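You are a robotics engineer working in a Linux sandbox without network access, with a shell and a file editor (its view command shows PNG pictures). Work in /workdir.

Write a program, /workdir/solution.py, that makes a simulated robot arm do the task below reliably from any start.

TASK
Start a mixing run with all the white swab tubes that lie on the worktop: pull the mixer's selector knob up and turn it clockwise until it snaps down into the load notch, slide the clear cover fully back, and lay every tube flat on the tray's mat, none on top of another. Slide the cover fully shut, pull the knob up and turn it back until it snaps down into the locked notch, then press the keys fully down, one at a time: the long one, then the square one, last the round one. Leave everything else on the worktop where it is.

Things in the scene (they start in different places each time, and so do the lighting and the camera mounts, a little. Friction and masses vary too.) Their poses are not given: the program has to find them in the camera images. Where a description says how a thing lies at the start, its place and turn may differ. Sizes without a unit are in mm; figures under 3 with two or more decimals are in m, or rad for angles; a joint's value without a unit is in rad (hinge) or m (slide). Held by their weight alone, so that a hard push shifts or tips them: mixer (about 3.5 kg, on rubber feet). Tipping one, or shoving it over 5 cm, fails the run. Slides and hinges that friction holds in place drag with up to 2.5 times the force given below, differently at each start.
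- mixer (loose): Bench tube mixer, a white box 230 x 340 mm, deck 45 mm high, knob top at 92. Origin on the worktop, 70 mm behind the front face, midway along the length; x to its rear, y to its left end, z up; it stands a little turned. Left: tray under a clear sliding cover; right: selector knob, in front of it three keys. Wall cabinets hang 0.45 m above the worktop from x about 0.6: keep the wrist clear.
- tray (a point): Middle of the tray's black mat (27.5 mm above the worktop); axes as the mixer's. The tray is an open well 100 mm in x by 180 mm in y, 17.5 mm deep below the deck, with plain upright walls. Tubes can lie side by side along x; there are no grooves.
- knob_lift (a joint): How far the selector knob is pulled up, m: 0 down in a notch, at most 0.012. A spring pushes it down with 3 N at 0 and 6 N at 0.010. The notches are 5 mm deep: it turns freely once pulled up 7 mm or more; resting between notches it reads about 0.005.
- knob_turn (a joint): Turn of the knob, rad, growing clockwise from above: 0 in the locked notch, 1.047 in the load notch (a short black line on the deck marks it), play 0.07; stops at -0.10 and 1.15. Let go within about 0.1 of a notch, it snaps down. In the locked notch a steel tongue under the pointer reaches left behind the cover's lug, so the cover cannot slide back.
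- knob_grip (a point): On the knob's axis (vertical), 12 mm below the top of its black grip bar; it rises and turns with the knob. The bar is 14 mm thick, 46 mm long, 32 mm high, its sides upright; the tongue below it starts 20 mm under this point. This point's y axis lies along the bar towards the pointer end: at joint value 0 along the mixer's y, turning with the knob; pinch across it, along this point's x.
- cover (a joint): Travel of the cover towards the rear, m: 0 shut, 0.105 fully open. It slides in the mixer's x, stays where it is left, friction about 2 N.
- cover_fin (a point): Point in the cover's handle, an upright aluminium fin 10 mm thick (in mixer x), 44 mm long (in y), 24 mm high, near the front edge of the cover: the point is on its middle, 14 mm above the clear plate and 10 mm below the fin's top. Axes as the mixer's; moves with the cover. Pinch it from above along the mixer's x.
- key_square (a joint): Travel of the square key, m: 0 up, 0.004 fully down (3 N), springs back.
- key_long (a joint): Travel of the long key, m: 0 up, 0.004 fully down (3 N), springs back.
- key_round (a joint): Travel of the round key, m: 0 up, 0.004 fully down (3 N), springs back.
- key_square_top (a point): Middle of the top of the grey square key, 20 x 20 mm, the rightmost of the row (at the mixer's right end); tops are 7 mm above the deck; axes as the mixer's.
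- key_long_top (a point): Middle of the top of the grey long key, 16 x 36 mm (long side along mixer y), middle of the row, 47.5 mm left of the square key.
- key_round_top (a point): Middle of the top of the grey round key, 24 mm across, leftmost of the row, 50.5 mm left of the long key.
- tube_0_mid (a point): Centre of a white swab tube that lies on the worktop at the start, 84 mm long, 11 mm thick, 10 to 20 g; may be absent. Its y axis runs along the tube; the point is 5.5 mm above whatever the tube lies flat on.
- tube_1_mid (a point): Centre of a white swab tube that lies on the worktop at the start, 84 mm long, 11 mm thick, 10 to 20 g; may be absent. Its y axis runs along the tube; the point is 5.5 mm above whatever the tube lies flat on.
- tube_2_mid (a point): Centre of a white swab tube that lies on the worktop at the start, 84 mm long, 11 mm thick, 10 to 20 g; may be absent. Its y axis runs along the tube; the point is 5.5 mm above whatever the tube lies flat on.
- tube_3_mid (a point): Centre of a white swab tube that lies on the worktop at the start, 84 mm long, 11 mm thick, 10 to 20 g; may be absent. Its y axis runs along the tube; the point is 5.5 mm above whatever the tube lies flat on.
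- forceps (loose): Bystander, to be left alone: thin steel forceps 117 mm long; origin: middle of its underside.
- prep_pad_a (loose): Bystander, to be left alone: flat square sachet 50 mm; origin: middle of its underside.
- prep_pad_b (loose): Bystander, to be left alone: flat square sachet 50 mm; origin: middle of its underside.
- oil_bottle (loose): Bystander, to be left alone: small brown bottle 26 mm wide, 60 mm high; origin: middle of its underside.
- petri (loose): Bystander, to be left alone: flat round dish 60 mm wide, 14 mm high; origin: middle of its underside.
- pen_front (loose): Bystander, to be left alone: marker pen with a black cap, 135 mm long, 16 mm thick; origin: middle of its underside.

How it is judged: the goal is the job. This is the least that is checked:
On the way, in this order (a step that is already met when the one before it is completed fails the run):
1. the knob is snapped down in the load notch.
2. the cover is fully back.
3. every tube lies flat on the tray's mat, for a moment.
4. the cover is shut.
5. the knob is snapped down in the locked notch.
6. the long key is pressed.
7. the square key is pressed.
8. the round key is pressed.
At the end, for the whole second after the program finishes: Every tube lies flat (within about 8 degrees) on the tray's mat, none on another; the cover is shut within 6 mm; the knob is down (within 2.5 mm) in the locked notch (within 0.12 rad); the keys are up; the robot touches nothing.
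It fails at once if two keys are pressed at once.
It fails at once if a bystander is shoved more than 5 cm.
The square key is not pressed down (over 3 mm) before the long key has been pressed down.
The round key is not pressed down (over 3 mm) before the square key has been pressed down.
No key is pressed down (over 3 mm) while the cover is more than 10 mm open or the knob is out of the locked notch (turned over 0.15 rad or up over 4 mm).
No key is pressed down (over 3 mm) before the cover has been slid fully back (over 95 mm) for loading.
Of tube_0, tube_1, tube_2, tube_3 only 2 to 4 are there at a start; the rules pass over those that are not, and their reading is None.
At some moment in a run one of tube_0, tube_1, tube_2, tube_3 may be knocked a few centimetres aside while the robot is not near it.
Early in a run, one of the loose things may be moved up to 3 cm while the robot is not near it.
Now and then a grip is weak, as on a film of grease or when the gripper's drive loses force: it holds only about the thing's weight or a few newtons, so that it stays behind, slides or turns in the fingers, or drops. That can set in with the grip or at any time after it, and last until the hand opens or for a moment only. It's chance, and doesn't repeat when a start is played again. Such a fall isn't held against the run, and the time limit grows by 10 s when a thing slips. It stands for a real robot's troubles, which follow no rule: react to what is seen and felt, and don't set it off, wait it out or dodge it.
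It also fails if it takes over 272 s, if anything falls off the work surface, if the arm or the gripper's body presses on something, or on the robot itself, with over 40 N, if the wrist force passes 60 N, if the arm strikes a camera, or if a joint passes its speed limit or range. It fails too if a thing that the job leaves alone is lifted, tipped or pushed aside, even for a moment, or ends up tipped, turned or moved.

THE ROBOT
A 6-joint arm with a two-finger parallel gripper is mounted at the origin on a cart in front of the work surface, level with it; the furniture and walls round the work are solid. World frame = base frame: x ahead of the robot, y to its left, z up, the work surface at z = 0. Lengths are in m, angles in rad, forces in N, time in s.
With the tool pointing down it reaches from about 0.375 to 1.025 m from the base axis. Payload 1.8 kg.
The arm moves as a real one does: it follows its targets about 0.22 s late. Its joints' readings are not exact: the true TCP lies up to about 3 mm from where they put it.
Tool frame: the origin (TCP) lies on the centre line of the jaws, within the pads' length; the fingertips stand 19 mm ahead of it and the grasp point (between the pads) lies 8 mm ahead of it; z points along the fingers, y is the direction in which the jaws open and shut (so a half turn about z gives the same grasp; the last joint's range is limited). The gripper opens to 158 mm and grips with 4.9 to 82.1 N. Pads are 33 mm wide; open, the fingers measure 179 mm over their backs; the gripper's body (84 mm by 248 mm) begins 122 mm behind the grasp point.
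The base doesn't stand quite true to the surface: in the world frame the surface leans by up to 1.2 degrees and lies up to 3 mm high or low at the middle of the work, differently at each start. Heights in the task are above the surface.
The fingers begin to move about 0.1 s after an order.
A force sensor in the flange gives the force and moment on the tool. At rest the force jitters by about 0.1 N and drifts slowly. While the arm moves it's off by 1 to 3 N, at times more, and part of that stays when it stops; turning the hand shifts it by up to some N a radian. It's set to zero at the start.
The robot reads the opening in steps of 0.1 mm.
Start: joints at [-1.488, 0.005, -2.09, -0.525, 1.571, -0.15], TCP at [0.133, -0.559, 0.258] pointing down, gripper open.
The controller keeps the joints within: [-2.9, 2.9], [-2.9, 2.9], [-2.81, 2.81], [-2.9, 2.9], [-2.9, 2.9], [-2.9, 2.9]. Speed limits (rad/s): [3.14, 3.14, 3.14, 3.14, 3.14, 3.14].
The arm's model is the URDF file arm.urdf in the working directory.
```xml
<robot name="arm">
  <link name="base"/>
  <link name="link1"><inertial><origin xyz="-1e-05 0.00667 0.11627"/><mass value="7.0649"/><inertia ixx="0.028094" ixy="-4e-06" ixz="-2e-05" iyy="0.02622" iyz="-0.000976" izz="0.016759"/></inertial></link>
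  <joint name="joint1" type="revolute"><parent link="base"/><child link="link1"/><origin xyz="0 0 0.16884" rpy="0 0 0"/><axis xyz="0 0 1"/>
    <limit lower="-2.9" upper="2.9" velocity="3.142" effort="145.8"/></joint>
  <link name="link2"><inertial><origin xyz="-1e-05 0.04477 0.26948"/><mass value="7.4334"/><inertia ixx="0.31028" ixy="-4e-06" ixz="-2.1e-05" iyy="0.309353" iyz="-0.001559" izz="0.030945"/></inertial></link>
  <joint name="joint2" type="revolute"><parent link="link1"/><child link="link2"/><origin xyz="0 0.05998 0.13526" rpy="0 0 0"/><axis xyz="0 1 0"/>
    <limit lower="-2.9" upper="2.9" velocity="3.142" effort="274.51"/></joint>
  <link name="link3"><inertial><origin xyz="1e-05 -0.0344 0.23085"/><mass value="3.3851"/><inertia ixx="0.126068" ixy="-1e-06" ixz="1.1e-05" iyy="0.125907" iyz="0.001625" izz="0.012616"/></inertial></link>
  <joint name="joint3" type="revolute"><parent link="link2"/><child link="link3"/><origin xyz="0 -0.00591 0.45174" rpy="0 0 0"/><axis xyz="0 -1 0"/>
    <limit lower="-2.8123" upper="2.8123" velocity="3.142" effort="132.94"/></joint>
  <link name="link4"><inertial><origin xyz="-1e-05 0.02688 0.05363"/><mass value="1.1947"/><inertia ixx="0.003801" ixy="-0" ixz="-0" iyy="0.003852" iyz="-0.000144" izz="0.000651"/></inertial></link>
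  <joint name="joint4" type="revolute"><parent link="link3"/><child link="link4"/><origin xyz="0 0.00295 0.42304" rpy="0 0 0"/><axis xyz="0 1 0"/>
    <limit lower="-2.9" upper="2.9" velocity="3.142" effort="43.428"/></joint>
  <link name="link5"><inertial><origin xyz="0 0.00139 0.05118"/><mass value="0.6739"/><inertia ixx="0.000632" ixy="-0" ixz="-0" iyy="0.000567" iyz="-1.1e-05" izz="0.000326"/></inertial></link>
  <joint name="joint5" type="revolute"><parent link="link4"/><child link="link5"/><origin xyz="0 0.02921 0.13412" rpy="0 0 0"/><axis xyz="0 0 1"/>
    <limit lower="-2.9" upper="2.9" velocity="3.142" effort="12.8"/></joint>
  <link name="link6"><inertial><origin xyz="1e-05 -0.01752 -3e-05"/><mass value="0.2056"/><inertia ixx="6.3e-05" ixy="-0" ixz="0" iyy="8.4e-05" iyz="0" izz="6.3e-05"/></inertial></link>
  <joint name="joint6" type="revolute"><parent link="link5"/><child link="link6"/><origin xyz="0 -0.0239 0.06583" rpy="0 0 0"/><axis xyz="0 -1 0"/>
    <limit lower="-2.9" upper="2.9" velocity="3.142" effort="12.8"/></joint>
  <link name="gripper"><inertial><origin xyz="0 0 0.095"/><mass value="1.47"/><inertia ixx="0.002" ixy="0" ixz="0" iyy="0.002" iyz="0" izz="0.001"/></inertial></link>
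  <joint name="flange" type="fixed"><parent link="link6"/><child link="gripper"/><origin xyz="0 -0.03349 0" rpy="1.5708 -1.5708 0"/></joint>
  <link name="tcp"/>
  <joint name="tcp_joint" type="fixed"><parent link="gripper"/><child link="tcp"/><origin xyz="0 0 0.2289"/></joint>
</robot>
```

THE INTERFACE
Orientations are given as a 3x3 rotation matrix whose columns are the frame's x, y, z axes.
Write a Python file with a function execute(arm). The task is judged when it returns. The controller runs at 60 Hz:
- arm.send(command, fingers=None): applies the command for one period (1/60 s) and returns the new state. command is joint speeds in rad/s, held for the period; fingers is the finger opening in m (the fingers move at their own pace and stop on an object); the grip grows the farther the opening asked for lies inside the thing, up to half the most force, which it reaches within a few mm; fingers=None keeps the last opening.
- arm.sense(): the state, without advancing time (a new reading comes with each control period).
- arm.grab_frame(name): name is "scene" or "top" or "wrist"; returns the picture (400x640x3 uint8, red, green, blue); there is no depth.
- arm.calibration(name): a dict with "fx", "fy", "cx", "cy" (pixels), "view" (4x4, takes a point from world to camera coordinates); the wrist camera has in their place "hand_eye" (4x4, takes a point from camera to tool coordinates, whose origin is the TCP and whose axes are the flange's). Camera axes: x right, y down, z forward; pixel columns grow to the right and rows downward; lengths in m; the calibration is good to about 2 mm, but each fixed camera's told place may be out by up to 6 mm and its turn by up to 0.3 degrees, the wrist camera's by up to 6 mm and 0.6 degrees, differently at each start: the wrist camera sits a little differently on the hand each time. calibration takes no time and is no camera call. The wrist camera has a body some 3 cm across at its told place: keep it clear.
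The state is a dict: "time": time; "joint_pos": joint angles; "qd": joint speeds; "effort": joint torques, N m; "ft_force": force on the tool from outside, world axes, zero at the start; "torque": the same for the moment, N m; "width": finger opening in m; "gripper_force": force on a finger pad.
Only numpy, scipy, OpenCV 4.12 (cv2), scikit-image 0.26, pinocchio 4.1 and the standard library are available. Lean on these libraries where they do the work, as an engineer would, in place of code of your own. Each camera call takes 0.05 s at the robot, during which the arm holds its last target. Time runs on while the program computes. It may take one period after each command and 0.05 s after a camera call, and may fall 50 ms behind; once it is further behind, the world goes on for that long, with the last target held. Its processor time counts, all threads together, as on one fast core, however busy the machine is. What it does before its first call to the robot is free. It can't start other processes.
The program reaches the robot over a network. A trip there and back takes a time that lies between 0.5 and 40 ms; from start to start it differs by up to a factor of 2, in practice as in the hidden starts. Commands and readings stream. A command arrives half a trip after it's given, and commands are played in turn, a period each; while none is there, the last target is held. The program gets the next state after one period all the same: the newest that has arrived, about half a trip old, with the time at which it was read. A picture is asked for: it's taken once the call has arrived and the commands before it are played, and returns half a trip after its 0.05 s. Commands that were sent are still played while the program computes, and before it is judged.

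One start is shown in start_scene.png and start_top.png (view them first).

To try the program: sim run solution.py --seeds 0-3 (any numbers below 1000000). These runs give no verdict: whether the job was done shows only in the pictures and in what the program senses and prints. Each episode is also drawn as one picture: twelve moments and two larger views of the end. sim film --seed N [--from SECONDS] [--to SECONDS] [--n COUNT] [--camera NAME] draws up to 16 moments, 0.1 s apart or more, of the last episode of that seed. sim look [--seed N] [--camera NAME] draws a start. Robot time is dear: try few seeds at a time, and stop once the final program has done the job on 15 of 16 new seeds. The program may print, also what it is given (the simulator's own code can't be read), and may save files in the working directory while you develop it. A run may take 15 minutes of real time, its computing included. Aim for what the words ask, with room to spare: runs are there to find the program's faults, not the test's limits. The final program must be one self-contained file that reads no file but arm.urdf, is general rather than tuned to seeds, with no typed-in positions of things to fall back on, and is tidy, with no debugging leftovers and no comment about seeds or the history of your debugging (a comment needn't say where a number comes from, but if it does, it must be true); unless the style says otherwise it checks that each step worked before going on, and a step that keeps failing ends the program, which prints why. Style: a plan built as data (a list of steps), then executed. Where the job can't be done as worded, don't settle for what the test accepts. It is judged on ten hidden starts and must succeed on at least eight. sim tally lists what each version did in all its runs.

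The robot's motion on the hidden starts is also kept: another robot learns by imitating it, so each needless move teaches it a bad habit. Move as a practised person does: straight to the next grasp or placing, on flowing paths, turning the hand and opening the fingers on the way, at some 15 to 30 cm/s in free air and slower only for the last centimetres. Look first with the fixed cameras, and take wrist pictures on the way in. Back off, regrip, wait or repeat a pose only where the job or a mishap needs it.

```bash
cd /workdir; ls -la; sim --help; nproc; python -V
```

View /workdir/start_scene.png

View /workdir/start_top.png

```text
total 676
drwxr-xr-x  3 agent agent   4096 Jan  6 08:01 .
drwxr-xr-x 23 root  root    4096 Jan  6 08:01 ..
-rw-r--r--  1 agent agent   3046 Jan  1  1970 arm.urdf
drwxr-xr-x  2 agent agent   4096 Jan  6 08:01 pics
-rw-r--r--  1 agent agent 336149 Jan  1  1970 start_scene.png
-rw-r--r--  1 agent agent 333152 Jan  1  1970 start_top.png
usage: sim [-h] {run,look,film,tally} ...

positional arguments:
  {run,look,film,tally}

options:
  -h, --help            show this help message and exit
4
Python 3.13.15
```

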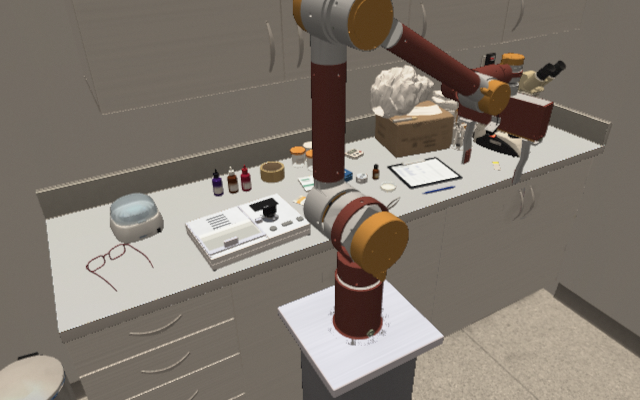

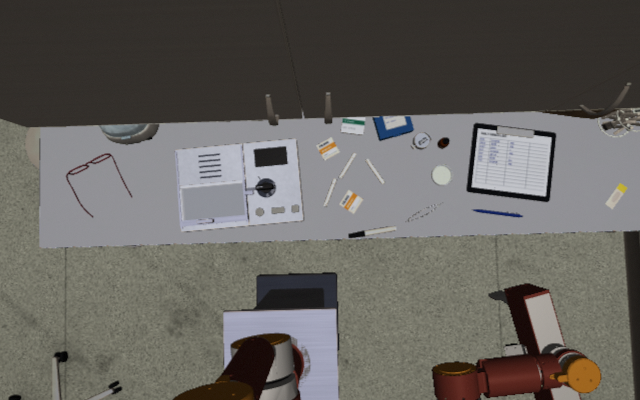

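```bash
cd /workdir; for c in run look film tally; do sim $c --help; done; ls pics; cat arm.urdf | head -5; for s in 1 2 3 4 5 6; do sim look --seed $s --camera top; done; sim look --seed 1 --camera wrist; ls pics
```

```text
usage: sim run [-h] [--seeds SEEDS] [--film] program

positional arguments:
  program

options:
  -h, --help     show this help message and exit
  --seeds SEEDS
  --film
usage: sim look [-h] [--seed SEED] [--camera CAMERA]

options:
  -h, --help       show this help message and exit
  --seed SEED
  --camera CAMERA
usage: sim film [-h] [--seed SEED] [--from START] [--to STOP] [--n N]
                [--camera CAMERA]

options:
  -h, --help       show this help message and exit
  --seed SEED
  --from START
  --to STOP
  --n N
  --camera CAMERA
usage: sim tally [-h] [program]

positional arguments:
  program

options:
  -h, --help  show this help message and exit
<robot name="arm">
  <link name="base"/>
  <link name="link1"><inertial><origin xyz="-1e-05 0.00667 0.11627"/><mass value="7.0649"/><inertia ixx="0.028094" ixy="-4e-06" ixz="-2e-05" iyy="0.02622" iyz="-0.000976" izz="0.016759"/></inertial></link>
  <joint name="joint1" type="revolute"><parent link="base"/><child link="link1"/><origin xyz="0 0 0.16884" rpy="0 0 0"/><axis xyz="0 0 1"/>
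    <limit lower="-2.9" upper="2.9" velocity="3.142" effort="145.8"/></joint>
picture: /workdir/pics/look_1.png
picture: /workdir/pics/look_2.png
picture: /workdir/pics/look_3.png
picture: /workdir/pics/look_4.png
picture: /workdir/pics/look_5.png
picture: /workdir/pics/look_6.png
picture: /workdir/pics/look_7.png
look_1.png
look_2.png
look_3.png
look_4.png
look_5.png
look_6.png
look_7.png
```

```bash
cd /workdir; python -c "
import cv2,numpy as np
ims=[cv2.imread(f'pics/look_{i}.png') for i in range(1,8)]
print([i.shape for i in ims])
cv2.imwrite('m.png',np.vstack([np.hstack(ims[i:i+2]) for i in (0,2,4)]))"
```

View /workdir/m.png

View /workdir/pics/look_7.png

```text
[(400, 640, 3), (400, 640, 3), (400, 640, 3), (400, 640, 3), (400, 640, 3), (400, 640, 3), (400, 640, 3)]
```

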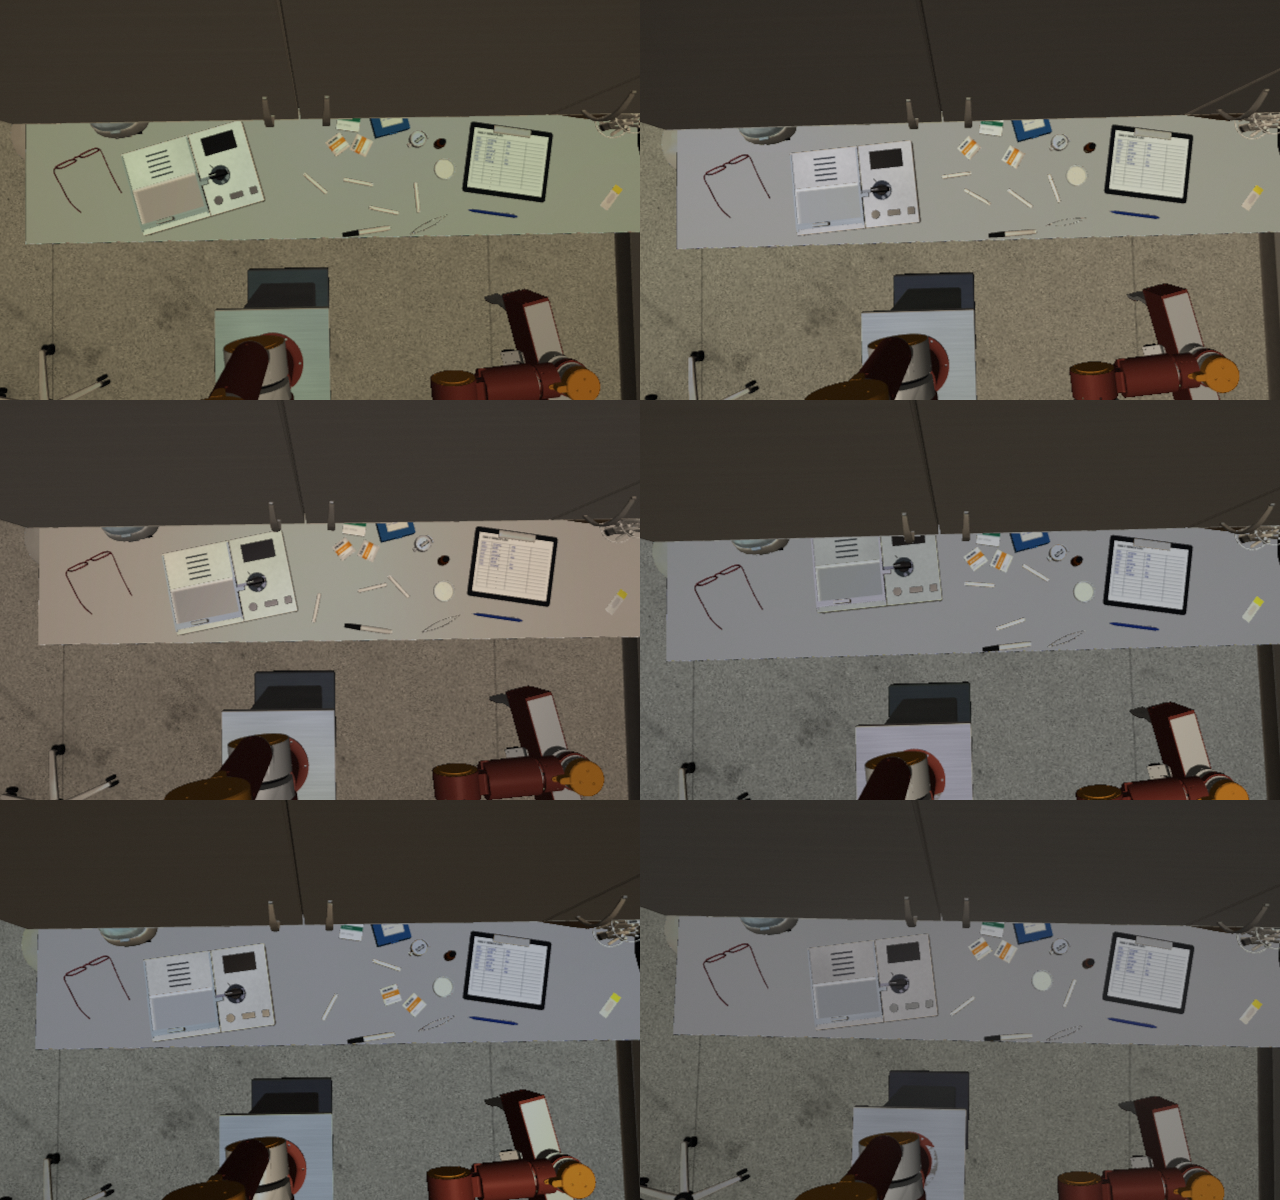

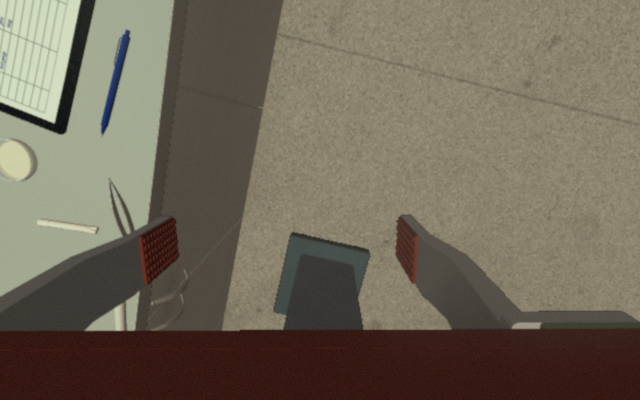

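```bash
cd /workdir; mkdir -p d; cat > p0.py <<'E'
import numpy as np, pickle, time
def execute(arm):
    np.set_printoptions(precision=4,suppress=True)
    for n in ("scene","top","wrist"): print(n,arm.calibration(n))
    s=arm.sense(); print(s)
    d={n:(arm.calibration(n),arm.grab_frame(n)) for n in ("scene","top","wrist")}
    print(arm.sense())
    pickle.dump(d,open(f'/workdir/d/start_{time.time():.3f}.pkl','wb'))
E
sim run p0.py --seeds 1; ls d
python - <<'E'
import pinocchio as pin, numpy as np
np.set_printoptions(precision=4,suppress=True)
m=pin.buildModelFromUrdf('arm.urdf');d=m.createData()
q=np.array([-1.488, 0.005, -2.09, -0.525, 1.571, -0.15])
pin.framesForwardKinematics(m,d,q)
print(d.oMf[m.getFrameId('tcp')])
for i in range(1,7): print(d.oMi[i].translation)
E
```

```text
seed 1: ran (1.45 s)
  peaks (forces smoothed over 0.04 s; joint_speed as a share of its limit): {'wrist_N': 0.73, 'joint_speed': 0.0}
  printed:
    scene {'fx': 482.229388033973, 'fy': 482.229388033973, 'cx': 319.27582030432205, 'cy': 193.13954927674402, 'view': array([[-0.4514, -0.8923,  0.0034,  0.1242],
           [-0.4746,  0.2369, -0.8477,  0.3238],
           [ 0.7556, -0.3842, -0.5305,  1.233 ],
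           [ 0.    ,  0.    ,  0.    ,  1.    ]])}
    top {'fx': 495.51416929668756, 'fy': 495.51416929668756, 'cx': 319.8903787748896, 'cy': 193.80223600751174, 'view': array([[-0.0192, -0.9998,  0.0073, -0.1248],
           [-0.9996,  0.0191, -0.0184,  0.4646],
           [ 0.0183, -0.0077, -0.9998,  1.3764],
           [ 0.    ,  0.    ,  0.    ,  1.    ]])}
    wrist {'fx': 327.307143869024, 'fy': 327.307143869024, 'cx': 322.8825446964026, 'cy': 200.0887873439082, 'hand_eye': array([[ 0.0009, -0.9768, -0.2144,  0.0745],
           [ 1.    ,  0.0008,  0.0007,  0.0241],
           [-0.0005, -0.2144,  0.9768, -0.207 ],
           [ 0.    ,  0.    ,  0.    ,  1.    ]])}
    {'time': 0.0, 'joint_pos': array([-1.4876,  0.0056, -2.0997, -0.5188,  1.5707, -0.1505]), 'qd': array([-0.0051,  0.0076, -0.0089,  0.0051, -0.0041,  0.0014]), 'effort': array([  0.462 , -38.3947,  23.6092,  -5.3662,   0.0736,   0.0428]), 'ft_force': array([0., 0., 0.]), 'torque': array([0.0092, 0.0062, 0.0035]), 'gripper_force': 0.0, 'width': 0.157824}
    {'time': 0.15, 'joint_pos': array([-1.4876,  0.0055, -2.0997, -0.5188,  1.5707, -0.1505]), 'qd': array([-0.0026, -0.001 ,  0.0036, -0.0007, -0.0062, -0.0006]), 'effort': array([  0.4046, -38.3742,  23.5979,  -5.2789,   0.0244,  -0.0148]), 'ft_force': array([-0.1276,  0.297 ,  0.2506]), 'torque': array([-0.0011, -0.0026, -0.0057]), 'gripper_force': 0.0, 'width': 0.157824}
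1 run
start_1799222635.594.pkl
  R =
    0.230696    -0.973026  0.000272407
   -0.973026    -0.230696 -0.000775907
 0.000817821 -8.60607e-05           -1
  p =  0.133024 -0.559588  0.257962

[0.     0.     0.1688]
[0.0598 0.005  0.3041]
[0.0541 0.0022 0.7558]
[ 0.0873 -0.3625  0.5441]
[ 0.1275 -0.4938  0.5442]
[ 0.133  -0.5594  0.5204]
```

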